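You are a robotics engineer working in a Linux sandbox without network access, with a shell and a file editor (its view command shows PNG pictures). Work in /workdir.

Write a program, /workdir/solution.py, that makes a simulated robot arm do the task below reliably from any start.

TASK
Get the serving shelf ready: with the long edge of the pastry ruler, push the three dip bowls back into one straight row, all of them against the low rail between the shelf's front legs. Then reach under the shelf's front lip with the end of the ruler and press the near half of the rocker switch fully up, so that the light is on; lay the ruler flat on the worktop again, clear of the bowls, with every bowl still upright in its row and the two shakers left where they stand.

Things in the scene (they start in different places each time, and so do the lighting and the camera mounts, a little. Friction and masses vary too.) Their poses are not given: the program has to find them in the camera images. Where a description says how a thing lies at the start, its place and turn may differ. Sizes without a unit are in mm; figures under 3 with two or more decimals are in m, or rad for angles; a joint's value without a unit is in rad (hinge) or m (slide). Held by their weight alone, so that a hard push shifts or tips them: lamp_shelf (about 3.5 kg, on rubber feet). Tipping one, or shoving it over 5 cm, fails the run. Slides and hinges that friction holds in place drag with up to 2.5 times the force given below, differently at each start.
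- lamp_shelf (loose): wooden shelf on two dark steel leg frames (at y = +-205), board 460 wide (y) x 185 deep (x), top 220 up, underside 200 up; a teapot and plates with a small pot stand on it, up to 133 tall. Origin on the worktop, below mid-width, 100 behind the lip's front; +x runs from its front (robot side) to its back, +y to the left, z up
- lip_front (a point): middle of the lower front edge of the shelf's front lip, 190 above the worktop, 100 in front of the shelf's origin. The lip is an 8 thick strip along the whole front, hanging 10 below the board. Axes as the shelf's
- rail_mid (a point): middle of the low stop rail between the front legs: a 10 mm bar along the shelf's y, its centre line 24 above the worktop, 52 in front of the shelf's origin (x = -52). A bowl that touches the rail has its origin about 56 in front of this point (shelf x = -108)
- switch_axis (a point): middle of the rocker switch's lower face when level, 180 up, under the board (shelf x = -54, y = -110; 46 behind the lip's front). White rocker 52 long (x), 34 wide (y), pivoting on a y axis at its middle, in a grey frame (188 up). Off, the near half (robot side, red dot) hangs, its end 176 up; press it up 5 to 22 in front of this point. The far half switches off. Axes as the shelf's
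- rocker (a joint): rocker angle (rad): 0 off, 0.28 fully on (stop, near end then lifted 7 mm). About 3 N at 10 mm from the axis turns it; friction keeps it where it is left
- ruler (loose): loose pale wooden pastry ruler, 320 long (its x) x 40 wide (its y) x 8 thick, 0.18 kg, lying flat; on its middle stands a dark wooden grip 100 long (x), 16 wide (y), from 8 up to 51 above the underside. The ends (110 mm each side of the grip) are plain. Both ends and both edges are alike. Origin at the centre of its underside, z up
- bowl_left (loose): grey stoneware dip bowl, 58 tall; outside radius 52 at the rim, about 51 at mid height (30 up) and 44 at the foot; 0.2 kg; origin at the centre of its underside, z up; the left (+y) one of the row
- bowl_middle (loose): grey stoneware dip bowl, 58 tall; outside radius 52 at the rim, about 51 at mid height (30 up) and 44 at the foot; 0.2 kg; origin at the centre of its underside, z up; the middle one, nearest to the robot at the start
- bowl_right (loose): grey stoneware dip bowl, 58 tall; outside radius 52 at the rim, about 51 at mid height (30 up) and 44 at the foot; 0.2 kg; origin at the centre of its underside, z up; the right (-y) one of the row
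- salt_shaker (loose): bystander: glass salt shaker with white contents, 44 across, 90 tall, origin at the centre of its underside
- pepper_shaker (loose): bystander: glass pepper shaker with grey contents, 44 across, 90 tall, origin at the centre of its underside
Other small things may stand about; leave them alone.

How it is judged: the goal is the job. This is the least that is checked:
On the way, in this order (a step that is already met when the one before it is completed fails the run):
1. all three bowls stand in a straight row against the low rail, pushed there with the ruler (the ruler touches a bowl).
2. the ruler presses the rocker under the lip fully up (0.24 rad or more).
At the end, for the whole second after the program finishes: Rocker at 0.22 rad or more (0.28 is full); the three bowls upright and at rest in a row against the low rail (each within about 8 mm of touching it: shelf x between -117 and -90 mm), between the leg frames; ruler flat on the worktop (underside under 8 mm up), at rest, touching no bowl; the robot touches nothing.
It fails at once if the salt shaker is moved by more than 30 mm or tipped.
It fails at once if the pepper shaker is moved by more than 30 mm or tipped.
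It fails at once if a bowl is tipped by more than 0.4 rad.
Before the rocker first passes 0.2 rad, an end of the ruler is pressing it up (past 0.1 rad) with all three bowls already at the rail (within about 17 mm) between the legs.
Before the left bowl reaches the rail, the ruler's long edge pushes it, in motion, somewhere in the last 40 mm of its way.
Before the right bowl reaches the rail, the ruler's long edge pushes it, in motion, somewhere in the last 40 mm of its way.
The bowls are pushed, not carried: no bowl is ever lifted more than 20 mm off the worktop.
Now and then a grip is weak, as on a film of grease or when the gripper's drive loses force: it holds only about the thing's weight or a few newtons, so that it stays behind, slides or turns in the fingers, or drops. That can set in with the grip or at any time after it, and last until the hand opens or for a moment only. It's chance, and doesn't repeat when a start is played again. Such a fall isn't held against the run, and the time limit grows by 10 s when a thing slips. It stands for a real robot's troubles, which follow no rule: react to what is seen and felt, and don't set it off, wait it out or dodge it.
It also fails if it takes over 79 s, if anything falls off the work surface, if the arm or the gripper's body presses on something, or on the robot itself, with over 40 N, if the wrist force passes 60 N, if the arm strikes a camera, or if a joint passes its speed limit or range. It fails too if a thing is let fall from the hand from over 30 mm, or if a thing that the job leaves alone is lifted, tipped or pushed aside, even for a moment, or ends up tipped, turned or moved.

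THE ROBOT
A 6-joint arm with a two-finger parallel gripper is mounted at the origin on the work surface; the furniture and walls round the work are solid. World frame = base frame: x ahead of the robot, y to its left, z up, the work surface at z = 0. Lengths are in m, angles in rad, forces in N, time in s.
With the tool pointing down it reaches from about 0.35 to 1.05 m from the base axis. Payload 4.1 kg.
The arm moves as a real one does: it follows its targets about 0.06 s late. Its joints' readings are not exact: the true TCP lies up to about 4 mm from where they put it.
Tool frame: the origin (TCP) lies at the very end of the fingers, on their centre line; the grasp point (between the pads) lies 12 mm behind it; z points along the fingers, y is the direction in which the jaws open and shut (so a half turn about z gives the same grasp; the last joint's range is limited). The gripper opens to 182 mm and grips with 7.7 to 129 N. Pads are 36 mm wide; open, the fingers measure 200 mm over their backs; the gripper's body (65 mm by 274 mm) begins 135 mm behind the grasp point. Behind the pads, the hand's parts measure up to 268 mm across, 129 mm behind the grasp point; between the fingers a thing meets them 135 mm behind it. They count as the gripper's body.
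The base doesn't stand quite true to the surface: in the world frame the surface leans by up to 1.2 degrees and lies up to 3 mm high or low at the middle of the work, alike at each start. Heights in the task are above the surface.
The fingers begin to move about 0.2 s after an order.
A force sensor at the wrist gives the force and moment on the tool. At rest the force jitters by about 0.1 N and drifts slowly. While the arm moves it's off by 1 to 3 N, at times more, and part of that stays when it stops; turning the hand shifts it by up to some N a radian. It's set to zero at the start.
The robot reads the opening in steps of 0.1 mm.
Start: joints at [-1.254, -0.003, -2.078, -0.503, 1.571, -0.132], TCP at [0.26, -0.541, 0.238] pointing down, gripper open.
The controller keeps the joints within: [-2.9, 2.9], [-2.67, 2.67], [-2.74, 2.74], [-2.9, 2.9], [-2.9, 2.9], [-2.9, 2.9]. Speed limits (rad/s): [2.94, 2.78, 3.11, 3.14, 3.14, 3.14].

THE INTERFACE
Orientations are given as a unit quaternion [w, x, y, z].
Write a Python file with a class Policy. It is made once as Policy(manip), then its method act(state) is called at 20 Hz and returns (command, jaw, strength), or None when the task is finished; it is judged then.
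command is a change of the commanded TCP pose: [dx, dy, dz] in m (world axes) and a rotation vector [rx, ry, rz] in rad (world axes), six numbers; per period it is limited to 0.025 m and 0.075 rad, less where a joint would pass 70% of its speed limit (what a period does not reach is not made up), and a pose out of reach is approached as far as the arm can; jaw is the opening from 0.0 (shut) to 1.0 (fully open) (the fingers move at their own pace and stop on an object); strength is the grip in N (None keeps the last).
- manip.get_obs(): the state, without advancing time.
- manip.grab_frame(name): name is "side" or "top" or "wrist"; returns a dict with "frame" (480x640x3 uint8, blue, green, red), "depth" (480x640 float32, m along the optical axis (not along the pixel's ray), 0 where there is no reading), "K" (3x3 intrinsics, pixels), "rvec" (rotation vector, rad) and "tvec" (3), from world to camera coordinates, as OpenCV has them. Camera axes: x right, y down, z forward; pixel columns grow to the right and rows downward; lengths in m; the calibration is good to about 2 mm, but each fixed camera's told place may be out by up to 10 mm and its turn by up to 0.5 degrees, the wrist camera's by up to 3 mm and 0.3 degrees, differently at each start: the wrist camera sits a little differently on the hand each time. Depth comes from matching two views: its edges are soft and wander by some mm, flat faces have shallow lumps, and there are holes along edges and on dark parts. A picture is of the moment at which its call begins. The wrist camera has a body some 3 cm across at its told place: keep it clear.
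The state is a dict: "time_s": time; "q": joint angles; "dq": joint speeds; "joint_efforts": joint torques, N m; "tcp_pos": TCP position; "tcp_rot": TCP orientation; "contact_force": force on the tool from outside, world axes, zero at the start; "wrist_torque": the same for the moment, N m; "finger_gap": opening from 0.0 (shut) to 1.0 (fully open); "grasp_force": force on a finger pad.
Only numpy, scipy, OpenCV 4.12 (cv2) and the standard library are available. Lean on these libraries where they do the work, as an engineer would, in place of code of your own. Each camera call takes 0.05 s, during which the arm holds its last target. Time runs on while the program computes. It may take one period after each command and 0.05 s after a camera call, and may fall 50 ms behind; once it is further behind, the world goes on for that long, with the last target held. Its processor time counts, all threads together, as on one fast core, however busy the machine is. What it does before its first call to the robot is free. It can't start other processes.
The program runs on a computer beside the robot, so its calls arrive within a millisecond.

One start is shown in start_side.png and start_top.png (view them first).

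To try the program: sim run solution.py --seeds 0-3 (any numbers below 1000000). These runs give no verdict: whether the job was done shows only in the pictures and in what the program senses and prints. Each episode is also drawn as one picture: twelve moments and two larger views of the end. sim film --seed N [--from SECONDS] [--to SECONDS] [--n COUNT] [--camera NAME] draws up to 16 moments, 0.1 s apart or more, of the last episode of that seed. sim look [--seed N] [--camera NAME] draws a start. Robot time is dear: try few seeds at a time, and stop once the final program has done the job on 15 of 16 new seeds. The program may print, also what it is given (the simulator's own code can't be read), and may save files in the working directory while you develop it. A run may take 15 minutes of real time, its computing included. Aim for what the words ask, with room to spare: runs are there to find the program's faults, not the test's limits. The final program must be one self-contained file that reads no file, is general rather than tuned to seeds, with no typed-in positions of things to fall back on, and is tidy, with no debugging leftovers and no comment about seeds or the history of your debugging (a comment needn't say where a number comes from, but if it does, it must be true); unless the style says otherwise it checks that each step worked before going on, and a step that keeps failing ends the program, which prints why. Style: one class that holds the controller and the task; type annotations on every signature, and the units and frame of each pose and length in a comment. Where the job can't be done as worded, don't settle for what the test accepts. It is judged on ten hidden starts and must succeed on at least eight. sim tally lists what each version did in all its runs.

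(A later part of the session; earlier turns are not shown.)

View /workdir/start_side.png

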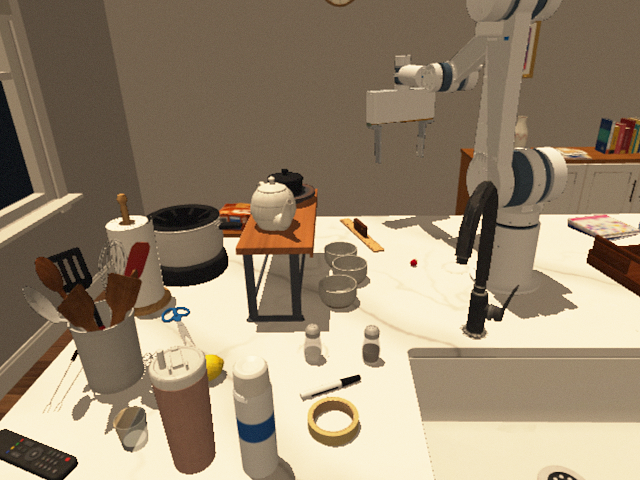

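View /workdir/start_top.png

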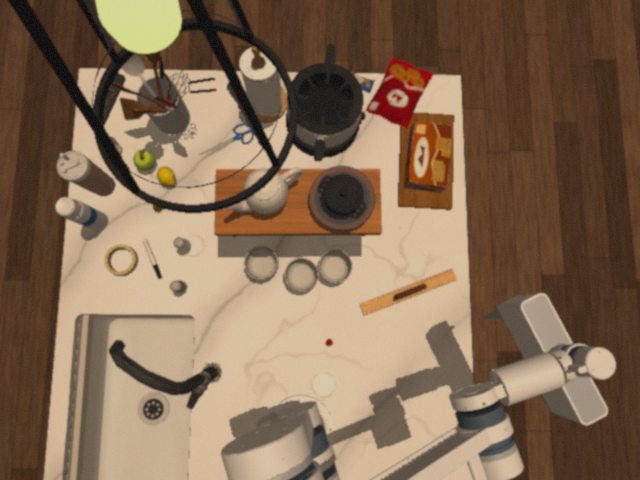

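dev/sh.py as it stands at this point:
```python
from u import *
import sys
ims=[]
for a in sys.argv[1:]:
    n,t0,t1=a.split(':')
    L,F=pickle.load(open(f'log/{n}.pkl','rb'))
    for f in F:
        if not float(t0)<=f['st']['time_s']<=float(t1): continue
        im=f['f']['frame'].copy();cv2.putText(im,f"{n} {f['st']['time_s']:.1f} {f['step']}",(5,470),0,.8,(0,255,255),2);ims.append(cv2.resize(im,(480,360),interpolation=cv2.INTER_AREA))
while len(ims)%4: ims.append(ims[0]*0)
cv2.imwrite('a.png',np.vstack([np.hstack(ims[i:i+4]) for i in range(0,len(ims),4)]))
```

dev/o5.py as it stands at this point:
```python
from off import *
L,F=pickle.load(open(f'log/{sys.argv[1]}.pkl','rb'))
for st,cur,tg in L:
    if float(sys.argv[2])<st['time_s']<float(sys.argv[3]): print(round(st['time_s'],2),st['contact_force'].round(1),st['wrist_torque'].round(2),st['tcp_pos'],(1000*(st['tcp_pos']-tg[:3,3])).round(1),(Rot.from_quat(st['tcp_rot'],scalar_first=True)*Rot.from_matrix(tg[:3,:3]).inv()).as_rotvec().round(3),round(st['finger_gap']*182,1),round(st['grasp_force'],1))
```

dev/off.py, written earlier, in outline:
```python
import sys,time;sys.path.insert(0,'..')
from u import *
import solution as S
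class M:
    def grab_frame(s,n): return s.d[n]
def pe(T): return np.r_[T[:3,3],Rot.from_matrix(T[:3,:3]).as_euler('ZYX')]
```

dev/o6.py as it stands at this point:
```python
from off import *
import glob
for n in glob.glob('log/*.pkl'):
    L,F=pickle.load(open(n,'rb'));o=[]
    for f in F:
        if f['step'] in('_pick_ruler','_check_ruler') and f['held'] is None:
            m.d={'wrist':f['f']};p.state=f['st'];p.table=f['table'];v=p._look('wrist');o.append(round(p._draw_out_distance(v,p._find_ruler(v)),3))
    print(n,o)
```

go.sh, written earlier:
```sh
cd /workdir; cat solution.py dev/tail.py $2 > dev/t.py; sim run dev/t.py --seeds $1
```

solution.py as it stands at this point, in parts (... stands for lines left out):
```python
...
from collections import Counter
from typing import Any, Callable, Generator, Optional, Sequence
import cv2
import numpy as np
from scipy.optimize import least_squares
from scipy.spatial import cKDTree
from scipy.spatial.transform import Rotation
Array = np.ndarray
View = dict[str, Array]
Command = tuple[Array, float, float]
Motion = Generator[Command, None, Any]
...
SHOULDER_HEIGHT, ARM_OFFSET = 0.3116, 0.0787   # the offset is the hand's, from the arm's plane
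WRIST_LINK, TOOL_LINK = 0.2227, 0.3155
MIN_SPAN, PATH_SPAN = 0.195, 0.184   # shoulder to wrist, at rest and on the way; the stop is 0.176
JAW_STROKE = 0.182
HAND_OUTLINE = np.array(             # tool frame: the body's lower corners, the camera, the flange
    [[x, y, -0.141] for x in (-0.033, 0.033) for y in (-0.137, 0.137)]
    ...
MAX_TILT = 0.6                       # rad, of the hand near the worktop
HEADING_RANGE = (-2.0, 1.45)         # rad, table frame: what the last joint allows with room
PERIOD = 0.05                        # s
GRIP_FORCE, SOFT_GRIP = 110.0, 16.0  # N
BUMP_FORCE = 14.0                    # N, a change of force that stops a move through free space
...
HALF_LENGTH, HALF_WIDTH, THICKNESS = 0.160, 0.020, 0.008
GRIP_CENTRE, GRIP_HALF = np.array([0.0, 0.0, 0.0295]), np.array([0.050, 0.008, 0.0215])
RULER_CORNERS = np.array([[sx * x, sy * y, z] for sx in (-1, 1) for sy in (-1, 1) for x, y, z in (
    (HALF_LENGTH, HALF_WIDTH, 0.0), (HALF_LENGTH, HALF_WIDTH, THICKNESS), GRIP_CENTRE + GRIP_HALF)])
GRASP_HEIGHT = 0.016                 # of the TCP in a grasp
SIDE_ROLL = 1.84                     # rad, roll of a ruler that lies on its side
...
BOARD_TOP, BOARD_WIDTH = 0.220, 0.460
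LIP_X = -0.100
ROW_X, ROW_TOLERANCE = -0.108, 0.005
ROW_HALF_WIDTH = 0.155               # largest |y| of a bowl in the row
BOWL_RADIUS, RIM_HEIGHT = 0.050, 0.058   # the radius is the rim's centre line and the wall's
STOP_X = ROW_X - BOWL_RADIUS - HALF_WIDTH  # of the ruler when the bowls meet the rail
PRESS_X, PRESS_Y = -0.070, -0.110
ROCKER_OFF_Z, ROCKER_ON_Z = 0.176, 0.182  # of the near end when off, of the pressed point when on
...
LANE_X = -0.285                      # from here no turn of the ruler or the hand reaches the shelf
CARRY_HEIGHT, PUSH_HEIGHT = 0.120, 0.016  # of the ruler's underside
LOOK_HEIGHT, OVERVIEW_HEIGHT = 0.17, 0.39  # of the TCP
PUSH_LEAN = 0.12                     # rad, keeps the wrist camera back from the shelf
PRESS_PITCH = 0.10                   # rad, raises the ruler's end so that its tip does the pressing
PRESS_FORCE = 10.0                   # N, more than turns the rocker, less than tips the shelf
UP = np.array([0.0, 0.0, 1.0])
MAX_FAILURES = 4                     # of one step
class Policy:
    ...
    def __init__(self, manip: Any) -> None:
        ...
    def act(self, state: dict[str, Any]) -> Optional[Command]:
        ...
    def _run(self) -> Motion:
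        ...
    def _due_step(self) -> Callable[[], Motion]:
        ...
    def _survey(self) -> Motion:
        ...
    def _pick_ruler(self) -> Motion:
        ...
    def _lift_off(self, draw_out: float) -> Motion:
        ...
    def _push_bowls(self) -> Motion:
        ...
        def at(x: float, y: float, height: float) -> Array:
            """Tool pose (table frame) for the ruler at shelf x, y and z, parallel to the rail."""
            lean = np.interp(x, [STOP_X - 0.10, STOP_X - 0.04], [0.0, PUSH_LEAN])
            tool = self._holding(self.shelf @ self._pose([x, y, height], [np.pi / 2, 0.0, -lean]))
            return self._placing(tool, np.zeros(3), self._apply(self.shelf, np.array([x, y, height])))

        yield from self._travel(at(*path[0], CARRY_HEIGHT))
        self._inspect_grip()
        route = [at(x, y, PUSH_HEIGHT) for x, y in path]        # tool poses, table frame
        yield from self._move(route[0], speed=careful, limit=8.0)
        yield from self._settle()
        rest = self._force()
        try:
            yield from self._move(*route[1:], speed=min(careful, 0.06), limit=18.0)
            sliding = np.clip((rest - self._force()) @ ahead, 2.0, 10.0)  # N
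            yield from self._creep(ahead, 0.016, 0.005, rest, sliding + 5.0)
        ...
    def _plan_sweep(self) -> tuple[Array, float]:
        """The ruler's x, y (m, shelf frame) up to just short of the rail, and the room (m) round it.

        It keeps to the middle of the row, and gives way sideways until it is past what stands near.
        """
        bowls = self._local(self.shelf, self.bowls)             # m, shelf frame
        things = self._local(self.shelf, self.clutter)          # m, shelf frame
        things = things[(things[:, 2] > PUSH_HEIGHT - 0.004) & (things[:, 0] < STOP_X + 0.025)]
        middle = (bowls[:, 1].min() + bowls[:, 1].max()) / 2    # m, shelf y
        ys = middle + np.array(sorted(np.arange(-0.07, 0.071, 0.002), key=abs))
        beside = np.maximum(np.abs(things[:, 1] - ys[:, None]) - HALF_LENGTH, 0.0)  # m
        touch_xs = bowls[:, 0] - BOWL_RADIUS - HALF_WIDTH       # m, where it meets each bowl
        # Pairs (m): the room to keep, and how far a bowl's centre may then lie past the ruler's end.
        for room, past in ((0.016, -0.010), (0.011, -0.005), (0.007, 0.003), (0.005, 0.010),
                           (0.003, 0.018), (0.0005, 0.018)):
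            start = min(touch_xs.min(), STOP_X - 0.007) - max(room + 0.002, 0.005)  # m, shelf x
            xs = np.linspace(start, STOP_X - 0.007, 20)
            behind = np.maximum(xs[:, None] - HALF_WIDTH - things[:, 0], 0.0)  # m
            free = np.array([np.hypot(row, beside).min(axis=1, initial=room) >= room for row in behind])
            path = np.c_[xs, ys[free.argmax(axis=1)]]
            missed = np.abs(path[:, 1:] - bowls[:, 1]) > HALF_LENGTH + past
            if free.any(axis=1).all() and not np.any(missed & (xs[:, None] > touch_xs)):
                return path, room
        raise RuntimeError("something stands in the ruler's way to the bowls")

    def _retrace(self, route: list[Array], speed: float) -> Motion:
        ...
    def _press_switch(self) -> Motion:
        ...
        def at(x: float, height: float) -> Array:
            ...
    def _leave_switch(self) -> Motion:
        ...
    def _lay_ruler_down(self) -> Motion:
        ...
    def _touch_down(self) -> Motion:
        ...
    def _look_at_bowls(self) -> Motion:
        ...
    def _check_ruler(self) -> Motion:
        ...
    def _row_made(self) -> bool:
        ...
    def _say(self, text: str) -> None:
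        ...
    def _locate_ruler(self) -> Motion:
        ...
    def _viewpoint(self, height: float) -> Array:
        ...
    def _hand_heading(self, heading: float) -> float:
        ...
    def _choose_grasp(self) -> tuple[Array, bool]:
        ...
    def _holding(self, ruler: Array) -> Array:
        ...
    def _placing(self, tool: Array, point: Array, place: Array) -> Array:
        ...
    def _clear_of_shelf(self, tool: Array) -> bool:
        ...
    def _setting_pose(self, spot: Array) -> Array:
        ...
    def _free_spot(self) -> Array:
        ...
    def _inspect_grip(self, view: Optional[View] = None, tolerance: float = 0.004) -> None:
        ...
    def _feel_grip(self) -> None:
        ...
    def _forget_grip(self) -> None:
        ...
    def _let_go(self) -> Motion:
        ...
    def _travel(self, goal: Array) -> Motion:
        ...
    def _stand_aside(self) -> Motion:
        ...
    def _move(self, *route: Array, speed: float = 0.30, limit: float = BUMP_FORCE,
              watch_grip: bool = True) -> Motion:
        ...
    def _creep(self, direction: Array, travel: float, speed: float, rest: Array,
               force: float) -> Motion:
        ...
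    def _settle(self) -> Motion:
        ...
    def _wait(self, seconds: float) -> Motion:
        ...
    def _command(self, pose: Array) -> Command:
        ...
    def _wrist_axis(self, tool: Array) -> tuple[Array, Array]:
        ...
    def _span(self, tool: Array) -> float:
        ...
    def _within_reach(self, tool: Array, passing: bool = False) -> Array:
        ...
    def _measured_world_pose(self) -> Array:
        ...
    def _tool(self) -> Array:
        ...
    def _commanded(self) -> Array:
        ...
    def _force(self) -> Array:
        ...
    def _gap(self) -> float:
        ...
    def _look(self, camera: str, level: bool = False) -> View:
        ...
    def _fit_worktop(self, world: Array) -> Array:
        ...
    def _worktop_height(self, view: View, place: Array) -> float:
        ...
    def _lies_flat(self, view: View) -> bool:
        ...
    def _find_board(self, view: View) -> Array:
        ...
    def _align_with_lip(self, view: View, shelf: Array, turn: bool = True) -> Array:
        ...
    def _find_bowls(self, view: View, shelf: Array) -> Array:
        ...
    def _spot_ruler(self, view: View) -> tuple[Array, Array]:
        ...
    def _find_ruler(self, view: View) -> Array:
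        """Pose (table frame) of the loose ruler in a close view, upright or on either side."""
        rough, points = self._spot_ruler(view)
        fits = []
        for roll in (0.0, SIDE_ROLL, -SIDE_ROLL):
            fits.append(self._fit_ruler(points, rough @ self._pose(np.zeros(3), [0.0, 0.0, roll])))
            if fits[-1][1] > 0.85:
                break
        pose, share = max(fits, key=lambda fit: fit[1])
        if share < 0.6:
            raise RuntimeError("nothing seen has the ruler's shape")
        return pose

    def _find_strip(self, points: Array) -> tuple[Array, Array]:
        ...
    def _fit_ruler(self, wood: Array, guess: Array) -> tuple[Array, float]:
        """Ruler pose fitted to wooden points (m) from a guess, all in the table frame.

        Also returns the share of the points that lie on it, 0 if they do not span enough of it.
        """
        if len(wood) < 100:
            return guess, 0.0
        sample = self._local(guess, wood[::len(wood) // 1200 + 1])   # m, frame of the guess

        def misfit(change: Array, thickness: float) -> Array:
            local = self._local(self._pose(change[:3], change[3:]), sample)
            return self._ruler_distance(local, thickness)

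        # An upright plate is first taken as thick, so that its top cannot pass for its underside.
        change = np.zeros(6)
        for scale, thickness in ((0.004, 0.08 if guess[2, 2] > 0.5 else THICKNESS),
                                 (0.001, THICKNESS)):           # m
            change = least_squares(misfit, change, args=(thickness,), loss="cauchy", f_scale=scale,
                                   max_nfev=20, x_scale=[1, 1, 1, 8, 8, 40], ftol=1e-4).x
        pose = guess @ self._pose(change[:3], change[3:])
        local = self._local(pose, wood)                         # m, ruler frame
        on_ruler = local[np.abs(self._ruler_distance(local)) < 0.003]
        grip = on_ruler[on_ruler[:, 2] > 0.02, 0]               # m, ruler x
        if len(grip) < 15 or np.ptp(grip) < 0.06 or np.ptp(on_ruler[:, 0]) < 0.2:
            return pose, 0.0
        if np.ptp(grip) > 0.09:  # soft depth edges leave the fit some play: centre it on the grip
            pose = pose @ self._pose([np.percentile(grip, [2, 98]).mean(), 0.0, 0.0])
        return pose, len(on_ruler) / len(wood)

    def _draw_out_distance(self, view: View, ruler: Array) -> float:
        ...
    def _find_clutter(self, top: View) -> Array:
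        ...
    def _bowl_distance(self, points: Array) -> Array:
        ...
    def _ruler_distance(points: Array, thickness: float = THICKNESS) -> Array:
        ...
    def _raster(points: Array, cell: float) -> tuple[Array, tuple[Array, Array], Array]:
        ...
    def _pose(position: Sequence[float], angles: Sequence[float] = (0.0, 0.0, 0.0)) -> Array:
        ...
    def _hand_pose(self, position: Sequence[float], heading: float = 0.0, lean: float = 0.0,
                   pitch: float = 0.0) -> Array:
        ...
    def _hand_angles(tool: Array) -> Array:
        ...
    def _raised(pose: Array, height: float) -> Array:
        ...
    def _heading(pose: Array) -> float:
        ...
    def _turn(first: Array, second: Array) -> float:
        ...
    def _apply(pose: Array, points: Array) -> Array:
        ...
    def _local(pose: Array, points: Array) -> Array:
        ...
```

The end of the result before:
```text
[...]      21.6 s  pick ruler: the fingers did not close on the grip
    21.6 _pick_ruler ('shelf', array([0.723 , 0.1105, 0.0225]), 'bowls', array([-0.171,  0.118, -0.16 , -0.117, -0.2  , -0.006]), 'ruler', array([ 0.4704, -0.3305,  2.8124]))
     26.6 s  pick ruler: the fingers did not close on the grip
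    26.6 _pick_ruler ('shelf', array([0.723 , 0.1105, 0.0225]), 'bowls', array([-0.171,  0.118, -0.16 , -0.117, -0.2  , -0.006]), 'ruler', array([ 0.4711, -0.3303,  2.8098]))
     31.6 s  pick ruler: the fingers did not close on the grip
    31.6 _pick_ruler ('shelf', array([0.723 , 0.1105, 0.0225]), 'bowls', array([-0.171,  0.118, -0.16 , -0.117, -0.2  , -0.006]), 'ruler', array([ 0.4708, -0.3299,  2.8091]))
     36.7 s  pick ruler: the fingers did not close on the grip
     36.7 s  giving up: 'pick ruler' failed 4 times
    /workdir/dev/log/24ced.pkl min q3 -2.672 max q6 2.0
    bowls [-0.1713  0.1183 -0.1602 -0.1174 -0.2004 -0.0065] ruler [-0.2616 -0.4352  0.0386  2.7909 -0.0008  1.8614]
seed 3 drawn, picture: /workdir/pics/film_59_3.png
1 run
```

```bash
cd /workdir/dev; python3 sh.py 24ced:17:29 f2994:3:25; python3 o5.py 42373 11.6 15.3 | awk 'NR%2==0'; cat > o11.py <<'E'
from off import *
L,F=pickle.load(open('log/24ced.pkl','rb'))
for f in F[4:6]:
    m.d={'wrist':f['f']};p.state=f['st'];p.table=f['table'];v=p._look('wrist');r,P=p._spot_ruler(v);print(pe(r))
    for roll in(0,1.84,-1.84):
        T,s=p._fit_ruler(P,r@p._pose([0,0,0],[0,0,roll]));print(roll,pe(T),s)
    Q=p._local(p._pose([*r[:2,3],0],[p._heading(r),0,0]),P);Q=Q[abs(Q[:,0])<.04]
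    im=np.zeros((400,700,3),np.uint8)
    for q in Q: cv2.circle(im,(int(350+q[1]*5000),int(350-q[2]*5000)),1,(255,255,255))
    cv2.imwrite('b.png',im)
L,F=pickle.load(open('log/634c5.pkl','rb'));p.table=F[2]['table'];p.shelf=F[2]['shelf'];m.d={'top':F[0]['f'],'wrist':F[1]['f']};p.state=F[1]['st']
p.bowls=p._find_bowls(p._look('wrist'),p.shelf);t=p._look('top');p.ruler=p._spot_ruler(t)[0];C=p._local(p.shelf,p._find_clutter(t));C=C[(abs(C[:,1])<.2)&(C[:,0]<-.15)&(C[:,0]>-.4)&(C[:,2]>.012)];print(C[np.argsort(-C[:,0])[:12]])
E
python3 o11.py
```

View /workdir/dev/a.png

View /workdir/dev/b.png

```text
11.7 [-0.5  0.1 -2. ] [-0.04 -0.44  0.  ] [ 0.3449 -0.0248  0.0336] [-7.3  3.6 -3.5] [ 0.009  0.011 -0.001] 99.4 110.0
11.8 [ 0.2  0.2 -0.8] [-0.06 -0.49  0.01] [ 0.3485 -0.0265  0.0353] [-3.8  1.9 -1.8] [ 0.005  0.005 -0.   ] 99.4 110.0
11.9 [-0.1 -0.2 -1.5] [-0.03 -0.46  0.  ] [ 0.3501 -0.0274  0.0362] [-2.2  1.  -0.9] [ 0.003  0.003 -0.   ] 99.4 110.0
12.0 [-0.3  0.4 -1.5] [-0.02 -0.41 -0.02] [ 0.351  -0.0279  0.0367] [-2.9  0.6 -0.4] [ 0.002  0.006 -0.   ] 99.4 110.0
12.1 [-0.4 -0.  -2.7] [ 0.   -0.36 -0.01] [ 0.3536 -0.0286  0.038 ] [-4.7 -0.   0.7] [ 0.001  0.01  -0.   ] 99.4 110.0
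12.2 [ 0.   0.1 -0.3] [-0.02 -0.37 -0.  ] [ 0.3591 -0.0301  0.0399] [-5.  -1.4  2.5] [-0.003  0.01  -0.   ] 99.4 110.0
12.3 [-0.8 -0.2 -1.7] [-0.08 -0.36 -0.  ] [ 0.3646 -0.0316  0.0399] [-5.5 -2.7  2.4] [-0.006  0.012 -0.   ] 99.4 110.0
12.4 [ 0.3 -0.4 -2. ] [-0.   -0.17  0.01] [ 0.3698 -0.0314  0.039 ] [-6.2 -2.3  1.3] [-0.006  0.015  0.001] 99.4 110.0
12.5 [-0.6  0.3 -1.9] [ 0.02 -0.14 -0.  ] [ 0.3757 -0.0305  0.0386] [-6.3 -1.3  0.8] [-0.003  0.015  0.001] 99.4 110.0
12.6 [-1.  -0.4 -1.4] [ 0.01 -0.11 -0.01] [ 0.3819 -0.0303  0.0387] [-6.1 -0.9  0.8] [-0.002  0.015  0.001] 99.4 110.0
12.7 [-0.4 -0.4 -2.3] [ 0.   -0.08 -0.  ] [ 0.3879 -0.0302  0.0388] [-6.  -0.7  0.8] [-0.001  0.016  0.   ] 99.4 110.0
12.8 [ 0.2  0.4 -1.4] [ 0.01 -0.04 -0.01] [ 0.3944 -0.0305  0.0392] [-5.5 -0.8  1.1] [-0.001  0.015  0.   ] 99.4 110.0
12.9 [-0.7 -0.3 -0.8] [-0.    0.01  0.  ] [ 0.4007 -0.0308  0.0395] [-5.1 -1.   1.3] [-0.002  0.014  0.   ] 99.4 110.0
13.0 [-1.1 -0.5 -2.2] [0.   0.21 0.05] [ 0.4064 -0.031   0.0395] [-5.3 -0.9  1.1] [-0.002  0.015  0.   ] 99.4 110.0
13.1 [-1.4 -0.1 -2.1] [0.   0.21 0.05] [ 0.4126 -0.0312  0.0397] [-5.1 -1.   1.3] [-0.002  0.014  0.001] 99.4 110.0
13.2 [-1.3  1.1 -1.5] [ 0.01  0.42 -0.04] [ 0.4184 -0.0313  0.0397] [-5.3 -1.   1.1] [-0.002  0.014 -0.   ] 99.4 110.0
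13.3 [-1.4  0.5 -1.7] [ 0.02  0.51 -0.05] [ 0.4237 -0.0313  0.0394] [-5.9 -0.8  0.8] [-0.001  0.017  0.   ] 99.4 110.0
13.4 [-2.  -0.7 -1.1] [ 0.03  0.55 -0.03] [ 0.4299 -0.0315  0.0397] [-5.8 -0.8  1. ] [-0.001  0.018  0.   ] 99.4 110.0
13.5 [-1.7  0.2 -1.3] [ 0.02  0.54 -0.03] [ 0.4366 -0.0319  0.0402] [-5.  -1.   1.4] [-0.002  0.017  0.   ] 99.4 110.0
13.6 [-2.3  0.  -2. ] [ 0.01  0.61 -0.04] [ 0.4431 -0.0322  0.0405] [-4.5 -1.2  1.7] [-0.002  0.016 -0.   ] 99.4 110.0
13.7 [-2.  -0.  -1.9] [ 0.02  0.68 -0.05] [ 0.4494 -0.0325  0.0408] [-4.1 -1.3  1.9] [-0.002  0.017 -0.   ] 99.4 110.0
13.8 [-1.6 -0.5 -1.9] [ 0.01  0.68 -0.04] [ 0.4563 -0.0328  0.0414] [-2.6 -1.5  2.4] [-0.003  0.015 -0.   ] 99.4 110.0
13.9 [-1.6 -0.3 -1.9] [ 0.    0.63 -0.05] [ 0.4623 -0.033   0.0415] [ 0.5 -1.6  2.5] [-0.003  0.006  0.   ] 99.4 110.0
14.0 [-3.  -0.3 -1.6] [0.01 1.06 0.13] [ 0.4653 -0.0329  0.0407] [ 2.9 -1.5  1.6] [-0.002 -0.002  0.001] 99.4 110.0
14.1 [-5.7 -0.  -2.4] [-0.05  2.03  0.37] [ 0.4658 -0.0328  0.0404] [ 2.9 -1.4  1.4] [-0.002 -0.003  0.001] 99.4 110.0
14.2 [-1.9  0.4 -2. ] [-0.05  0.85  0.19] [ 0.4655 -0.0327  0.0403] [ 2.1 -1.3  1.3] [-0.002 -0.003  0.001] 99.4 110.0
14.3 [-1.3  0.2 -2.1] [-0.07  0.69  0.11] [ 0.4654 -0.0322  0.0402] [ 1.5 -0.7  1.2] [-0.001 -0.004  0.001] 99.4 110.0
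14.4 [-1.8 -0.1 -1.9] [-0.02  0.85  0.17] [ 0.4654 -0.0322  0.0402] [ 0.9 -0.7  1.2] [-0.001 -0.003  0.   ] 99.4 110.0
14.5 [-2.   0.2 -1.9] [-0.03  0.84  0.19] [ 0.4653 -0.0322  0.0402] [ 0.4 -0.7  1.1] [-0.001 -0.003 -0.   ] 99.4 110.0
14.6 [-2.1  0.3 -2. ] [-0.03  0.84  0.17] [ 0.4654 -0.0322  0.0402] [-0.1 -0.7  1.1] [-0.001 -0.003  0.   ] 99.4 110.0
14.7 [-2.8  0.3 -1.8] [-0.01  1.01  0.23] [ 0.4653 -0.0322  0.0402] [-0.6 -0.7  1.1] [-0.    -0.003 -0.001] 99.4 110.0
14.8 [-2.5  0.1 -2. ] [-0.01  0.98  0.25] [ 0.4653 -0.0322  0.0402] [-1.1 -0.7  1.1] [-0.    -0.003 -0.001] 99.4 110.0
14.9 [-0.7 -0.4 -1.4] [-0.12  0.45  0.02] [ 0.4651 -0.0321  0.0399] [-1.9 -0.5  0.8] [-0.    -0.002 -0.002] 99.4 110.0
15.0 [ 0.3  0.5 -1.3] [ 0.01  0.29 -0.  ] [ 0.4645 -0.0312  0.0393] [-2.9  0.4  0.2] [ 0.001 -0.    -0.001] 99.4 110.0
15.1 [-1.6  0.  -2. ] [-0.07  0.83  0.16] [ 0.4654 -0.0311  0.0396] [-2.5  0.5  0.5] [ 0. -0.  0.] 99.4 110.0
15.2 [-9.2 -0.   0.1] [0.11 2.93 0.61] [ 0.4662 -0.0312  0.0395] [-2.2  0.4  0.4] [0.001 0.    0.001] 99.4 110.0
[ 0.4702 -0.3281  0.0323  2.7925  0.0008  0.    ]
0 [ 0.474  -0.3263  0.0286  2.8187 -0.0013 -0.853 ] 0.0
1.84 [ 0.4704 -0.3305  0.0389  2.8124  0.0004  1.8624] 0.8789764868603043
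-1.84 [ 0.4754 -0.3111  0.034   2.8128  0.0011 -2.7356] 0.0
[ 0.4755 -0.3287  0.0323  2.7925  0.0014  0.    ]
0 [ 0.472  -0.3273  0.0204  2.81    0.0016 -1.2807] 0.0
1.84 [ 0.4711 -0.3303  0.0385  2.8098 -0.0006  1.8613] 0.878731343283582
-1.84 [ 0.4806 -0.3123  0.0338  2.8106  0.0017 -2.7376] 0.0
[[-0.3081  0.0329  0.0143]
 [-0.3084  0.0296  0.0151]
 [-0.3087  0.0267  0.0143]
 [-0.309   0.0239  0.0126]
 [-0.3102  0.0422  0.015 ]
 [-0.3106  0.0373  0.0259]
 [-0.311   0.0324  0.0375]
 [-0.3114  0.028   0.0454]
 [-0.3117  0.025   0.0454]
 [-0.312   0.0219  0.0462]
 [-0.3123  0.0196  0.0417]
 [-0.3125  0.0175  0.0358]]
```

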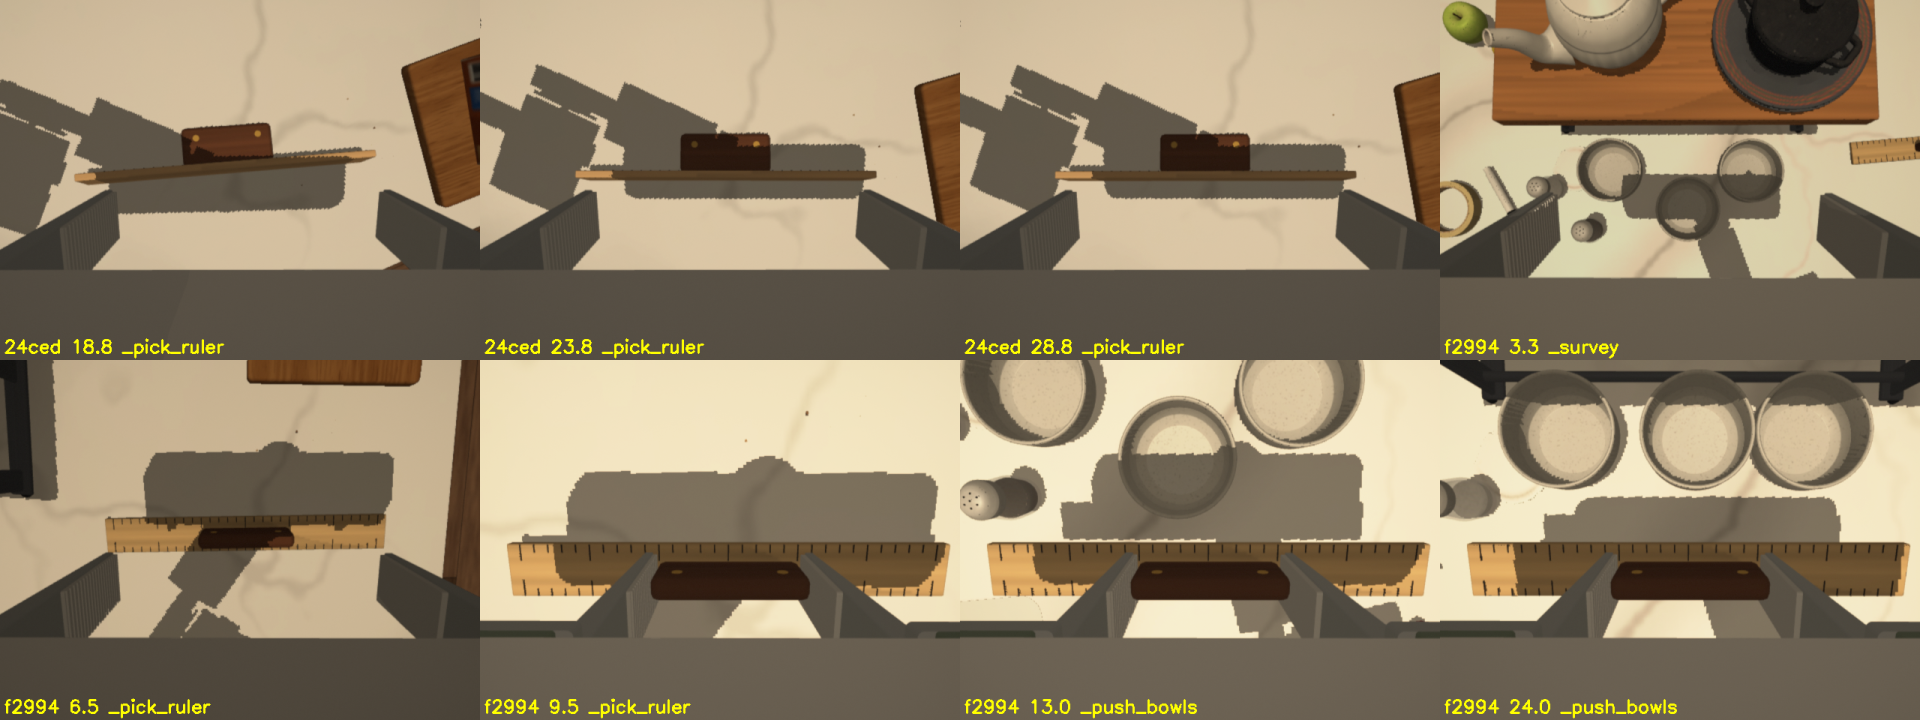

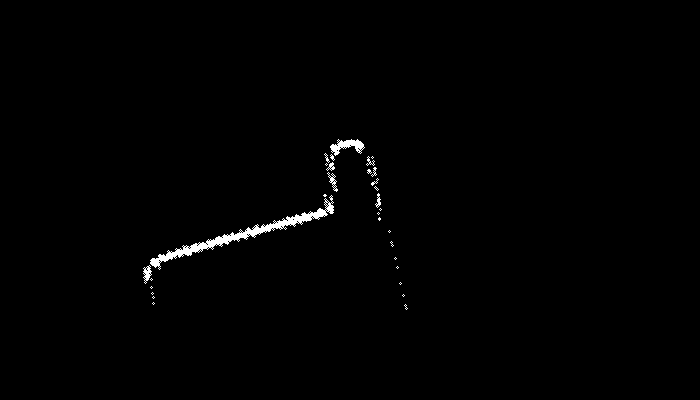

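```bash
cd /workdir; python3 - <<'E'
s=open('solution.py').read()
def rep(a,b,n=1):
    global s
    assert s.count(a)==n,(s.count(a),a)
    s=s.replace(a,b)
rep('''        for roll in (0.0, SIDE_ROLL, -SIDE_ROLL):
            fits.append(self._fit_ruler(points, rough @ self._pose(np.zeros(3), [0.0, 0.0, roll])))
''','''        for roll in (0.0, SIDE_ROLL, -SIDE_ROLL):
            sunk = HALF_WIDTH - THICKNESS if roll else 0.0      # m: an edge is then uppermost
            fits.append(self._fit_ruler(points, rough @ self._pose(-sunk * UP, [0.0, 0.0, roll])))
''')
rep('''        on_ruler = local[np.abs(self._ruler_distance(local)) < 0.003]
''','''        distance = self._ruler_distance(local)                  # m
        hidden = self._ruler_distance(local - 0.003 * pose[2, :3]) > np.abs(distance) + 0.002
        on_ruler = local[(np.abs(distance) < 0.003) & ~hidden]  # a lower face cannot be seen
''')
rep("STOP_X - 0.007","near_x",2)
rep('''        touch_xs = bowls''','''        near_x = STOP_X - 0.009                                 # m, shelf x
        touch_xs = bowls''')
rep("_creep(ahead, 0.016,","_creep(ahead, 0.018,")
rep('''        beside = np.maximum(np.abs(things[:, 1] - ys[:, None]) - HALF_LENGTH, 0.0)  # m
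''','''        swell = 0.002                                           # m, of things in the top view
        beside = np.maximum(np.abs(things[:, 1] - ys[:, None]) - HALF_LENGTH + swell, 0.0)  # m
''')
rep("- HALF_WIDTH - things[:, 0], 0.0)","- HALF_WIDTH - things[:, 0] + swell, 0.0)")
rep('''((0.016, -0.010), (0.011, -0.005), (0.007, 0.003), (0.005, 0.010),
                           (0.003, 0.018), (0.0005, 0.018)):''','''((0.018, -0.010), (0.013, -0.005), (0.009, 0.003), (0.006, 0.010),
                           (0.003, 0.018), (0.001, 0.018)):''')
open('solution.py','w').write(s)
E
cd dev; python3 o11.py | head -8; python3 o6.py | wc -l; cd ..;  bash dev/go.sh 8; bash dev/go.sh 3 dev/s2.py;  bash dev/go.sh 14 dev/s1.py
```

```text
[ 0.4702 -0.3281  0.0323  2.7925  0.0008  0.    ]
0 [ 0.474  -0.3263  0.0286  2.8187 -0.0013 -0.853 ] 0.0
1.84 [ 0.473  -0.3314  0.0389  2.8124  0.0004  1.8624] 0.4806362378976487
-1.84 [ 0.4754 -0.3111  0.034   2.8128  0.0011 -2.7356] 0.0
[ 0.4755 -0.3287  0.0323  2.7925  0.0014  0.    ]
0 [ 0.472  -0.3273  0.0204  2.81    0.0016 -1.2807] 0.0
1.84 [ 0.4681 -0.3293  0.0385  2.8098 -0.0006  1.8613] 0.4455223880597015
-1.84 [ 0.4806 -0.3123  0.0338  2.8106  0.0017 -2.7376] 0.0
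18
seed 8: ran (47.77 s, 0.17 s of it while the program computed)
  peaks (forces smoothed over 0.04 s; joint_speed as a share of its limit): {'wrist_N': 13.07, 'joint_speed': 0.61}
  printed:
    0.0 _survey 
    3.4 _pick_ruler ('shelf', array([0.6418, 0.2319, 0.0684]), 'bowls', array([-0.169, -0.125, -0.145,  0.117, -0.213,  0.   ]), 'ruler', array([ 0.4575, -0.304 ,  2.1642]))
    9.4 _push_bowls [ 0.0002 -0.0001  0.0163 -1.569  -0.0014  3.1403]
       sweep room 0.001 y -0.004 -0.004
       creep True mm 7.5 0.0 -0.2 0.3 0.5 0.2 0.4 0.4 0.1 0.2 0.4 0.0 -0.2 -0.3 0.3 0.0 1.3 2.3 4.2 5.7
    30.9 _press_switch [-0.1091  0.1183 -0.108  -0.0013 -0.1081 -0.1235]
       lip shift 0.0015
       creep True mm 9.0 -0.5 -0.0 -0.1 -0.5 -0.6 -0.4 -0.2 0.1 -0.3 -0.1 -0.2 0.0 1.8 2.5 3.0 4.3 4.2 4.7 4.3 4.5 4.3 4.4 4.2 4.7 7.8 8.8 10.3
       tip [-0.069  -0.1107  0.1831] wh -0.0004
    39.3 _lay_ruler_down [ 0.0003 -0.0001  0.0163 -1.5679 -0.0015  3.1402]
       creep True mm 6.8 0.2 1.0 0.2 0.4 -0.1 -0.3 0.4 0.4 0.4 0.4 0.8 0.3 0.4 -0.0 3.5
    45.0 _check_ruler 
     46.4 s  done: bowls in a row, switch pressed on, ruler laid down
    /workdir/dev/log/dc99a.pkl min q3 -2.694 max q6 1.57
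    bowls [-0.1091  0.1183 -0.108  -0.0013 -0.1081 -0.1235] ruler [-0.2598 -0.3608  0.0006  1.5735  0.0037 -0.0049]
seed 8 drawn, picture: /workdir/pics/film_60_8.png
1 run
seed 3: ran (68.78 s, 0.23 s of it while the program computed)
  peaks (forces smoothed over 0.04 s; joint_speed as a share of its limit): {'wrist_N': 13.84, 'joint_speed': 0.7}
  printed:
    0.0 _survey 
    3.0 _pick_ruler ('shelf', array([0.723 , 0.1106, 0.0212]), 'bowls', array([-0.16 , -0.118, -0.2  , -0.007, -0.172,  0.118]), 'ruler', array([ 0.359 , -0.275 ,  2.3738]))
    8.3 _push_bowls [-0.0003  0.0006  0.018  -1.57    0.0005 -3.1415]
    17.8 _pick_ruler ('shelf', array([0.723 , 0.1106, 0.0212]), 'bowls', array([-0.16 , -0.118, -0.2  , -0.007, -0.172,  0.118]), 'ruler', array([ 0.4644, -0.3439, -0.3273]))
     22.0 s  pick ruler: the ruler lay awkwardly and has to be laid down anew
    22.0 _lay_ruler_down [-0.0339  0.0003  0.0132 -1.5696 -0.0012 -1.8954]
       creep True mm 3.8 0.0 -0.6 0.1 -0.0 0.5 0.1 -0.2 -0.2 -0.1 1.1 2.5
    27.6 _pick_ruler ('shelf', array([0.723 , 0.1106, 0.0212]), 'bowls', array([-0.16 , -0.118, -0.2  , -0.007, -0.172,  0.118]), 'ruler', array([ 0.4564, -0.2955,  1.5916]))
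       creep False mm 14.4 0.0 -0.1 0.4 0.2 0.3 0.1 0.4 -0.5 0.2 -0.2 -0.1 -0.1 -0.2 0.2 -0.1 -0.0 0.1 -0.2 -0.0 -0.1 -0.0 -0.1 0.2 -0.0 0.1 -0.2 0.2 0.1 0.1
     36.0 s  pick ruler: the grip lost its force
    36.0 _pick_ruler ('shelf', array([0.723 , 0.1106, 0.0212]), 'bowls', array([-0.16 , -0.118, -0.2  , -0.007, -0.172,  0.118]), 'ruler', array([ 0.4628, -0.2939,  1.5914]))
    40.4 _push_bowls [ 0.0007  0.0006  0.0159 -1.5708 -0.0008  3.1369]
       sweep room 0.018 y 0.0 0.0
       creep True mm 6.7 0.0 -0.8 -0.8 0.1 0.7 0.8 0.3 0.7 0.8 0.3 0.7 0.3 0.4 0.5 0.4 1.9 3.3 5.0 6.8
    50.4 _press_switch [-0.1084  0.1152 -0.1089 -0.12   -0.109  -0.0086]
       lip shift -0.0005
       creep True mm 9.6 -0.0 -0.1 0.2 0.3 0.1 0.0 -0.1 0.0 0.3 -0.0 -0.0 1.3 1.3 1.5 2.0 2.4 2.3 2.1 2.3 2.3 2.3 2.3 2.7 2.4 4.6 5.3 7.1 8.8 11.1
       tip [-0.0711 -0.1098  0.183 ] wh 0.0004
    59.0 _lay_ruler_down [ 0.0007  0.0007  0.0158 -1.5709 -0.001   3.1359]
       creep True mm 6.1 0.0 -0.8 -0.1 -0.2 0.4 0.2 0.0 0.0 -0.3 0.1 -0.3 -0.3 -0.0 3.0
    64.2 _look_at_bowls 
    66.3 _check_ruler 
     67.3 s  done: bowls in a row, switch pressed on, ruler laid down
    /workdir/dev/log/fb067.pkl min q3 -2.688 max q6 1.99
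    bowls [-0.109  -0.1197 -0.109   0.116  -0.1094 -0.0082] ruler [-0.2798 -0.099  -0.0003  1.5755  0.0006  0.002 ]
seed 3 drawn, picture: /workdir/pics/film_61_3.png
1 run
seed 14: ran (60.68 s, 0.43 s of it while the program computed)
  peaks (forces smoothed over 0.04 s; joint_speed as a share of its limit): {'wrist_N': 12.8, 'joint_speed': 0.51}
  printed:
    0.0 _survey 
    3.1 _pick_ruler ('shelf', array([0.7364, 0.1214, 0.0891]), 'bowls', array([-0.153, -0.114, -0.153,  0.122, -0.206,  0.002]), 'ruler', array([ 0.532 , -0.2816,  1.1868]))
    8.7 _push_bowls [ 0.0002  0.001   0.0163 -1.57    0.0008  3.1399]
    15.5 _pick_ruler ('shelf', array([0.7364, 0.1214, 0.0891]), 'bowls', array([-0.153, -0.114, -0.153,  0.122, -0.206,  0.002]), 'ruler', array([ 0.4805, -0.3226,  2.2683]))
     22.1 s  pick ruler: the ruler lay awkwardly and has to be laid down anew
    22.1 _lay_ruler_down [ 0.0339  0.0002  0.0138 -1.5721 -0.0015  1.9067]
       creep True mm 5.2 0.0 0.5 -0.0 0.3 0.3 0.5 0.3 0.1 0.1 -0.0 0.2 -0.0 1.8 2.7
    27.5 _pick_ruler ('shelf', array([0.7364, 0.1214, 0.0891]), 'bowls', array([-0.153, -0.114, -0.153,  0.122, -0.206,  0.002]), 'ruler', array([ 0.4561, -0.3266,  1.6607]))
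    32.3 _push_bowls [-0.0007  0.0009  0.0193 -1.5682  0.0024 -3.139 ]
       sweep room 0.018 y 0.004 0.004
       creep True mm 5.3 -0.6 -1.3 -1.4 0.9 0.5 0.8 0.7 0.1 0.1 0.3 0.6 0.5 2.4 4.3 6.0
    42.2 _press_switch [-0.1096 -0.1133 -0.1096  0.1169 -0.1098  0.0011]
       lip shift -0.0008
       creep True mm 8.7 0.0 -0.1 -0.0 0.3 0.3 0.2 0.1 -0.1 -0.2 0.1 1.8 1.8 2.1 2.4 2.4 2.9 2.9 3.1 3.3 3.3 2.9 3.2 3.0 5.6 6.3 8.0 10.3
       tip [-0.0714 -0.11    0.1828] wh 0.0007
    50.6 _lay_ruler_down [-0.0007  0.0011  0.0194 -1.569   0.0023 -3.1379]
       creep True mm 6.4 0.0 -0.2 0.0 0.4 0.4 0.4 -0.7 0.1 0.0 0.2 0.1 0.2 -0.0 0.1 5.6
    56.0 _look_at_bowls 
    58.0 _check_ruler 
     59.3 s  done: bowls in a row, switch pressed on, ruler laid down
    /workdir/dev/log/37279.pkl min q3 -2.628 max q6 2.24
    bowls [-0.1098  0.1171 -0.1099 -0.1132 -0.1098  0.001 ] ruler [-0.2794 -0.1024  0.0002  1.5709  0.0013 -0.0038]
seed 14 drawn, picture: /workdir/pics/film_62_14.png
1 run
```

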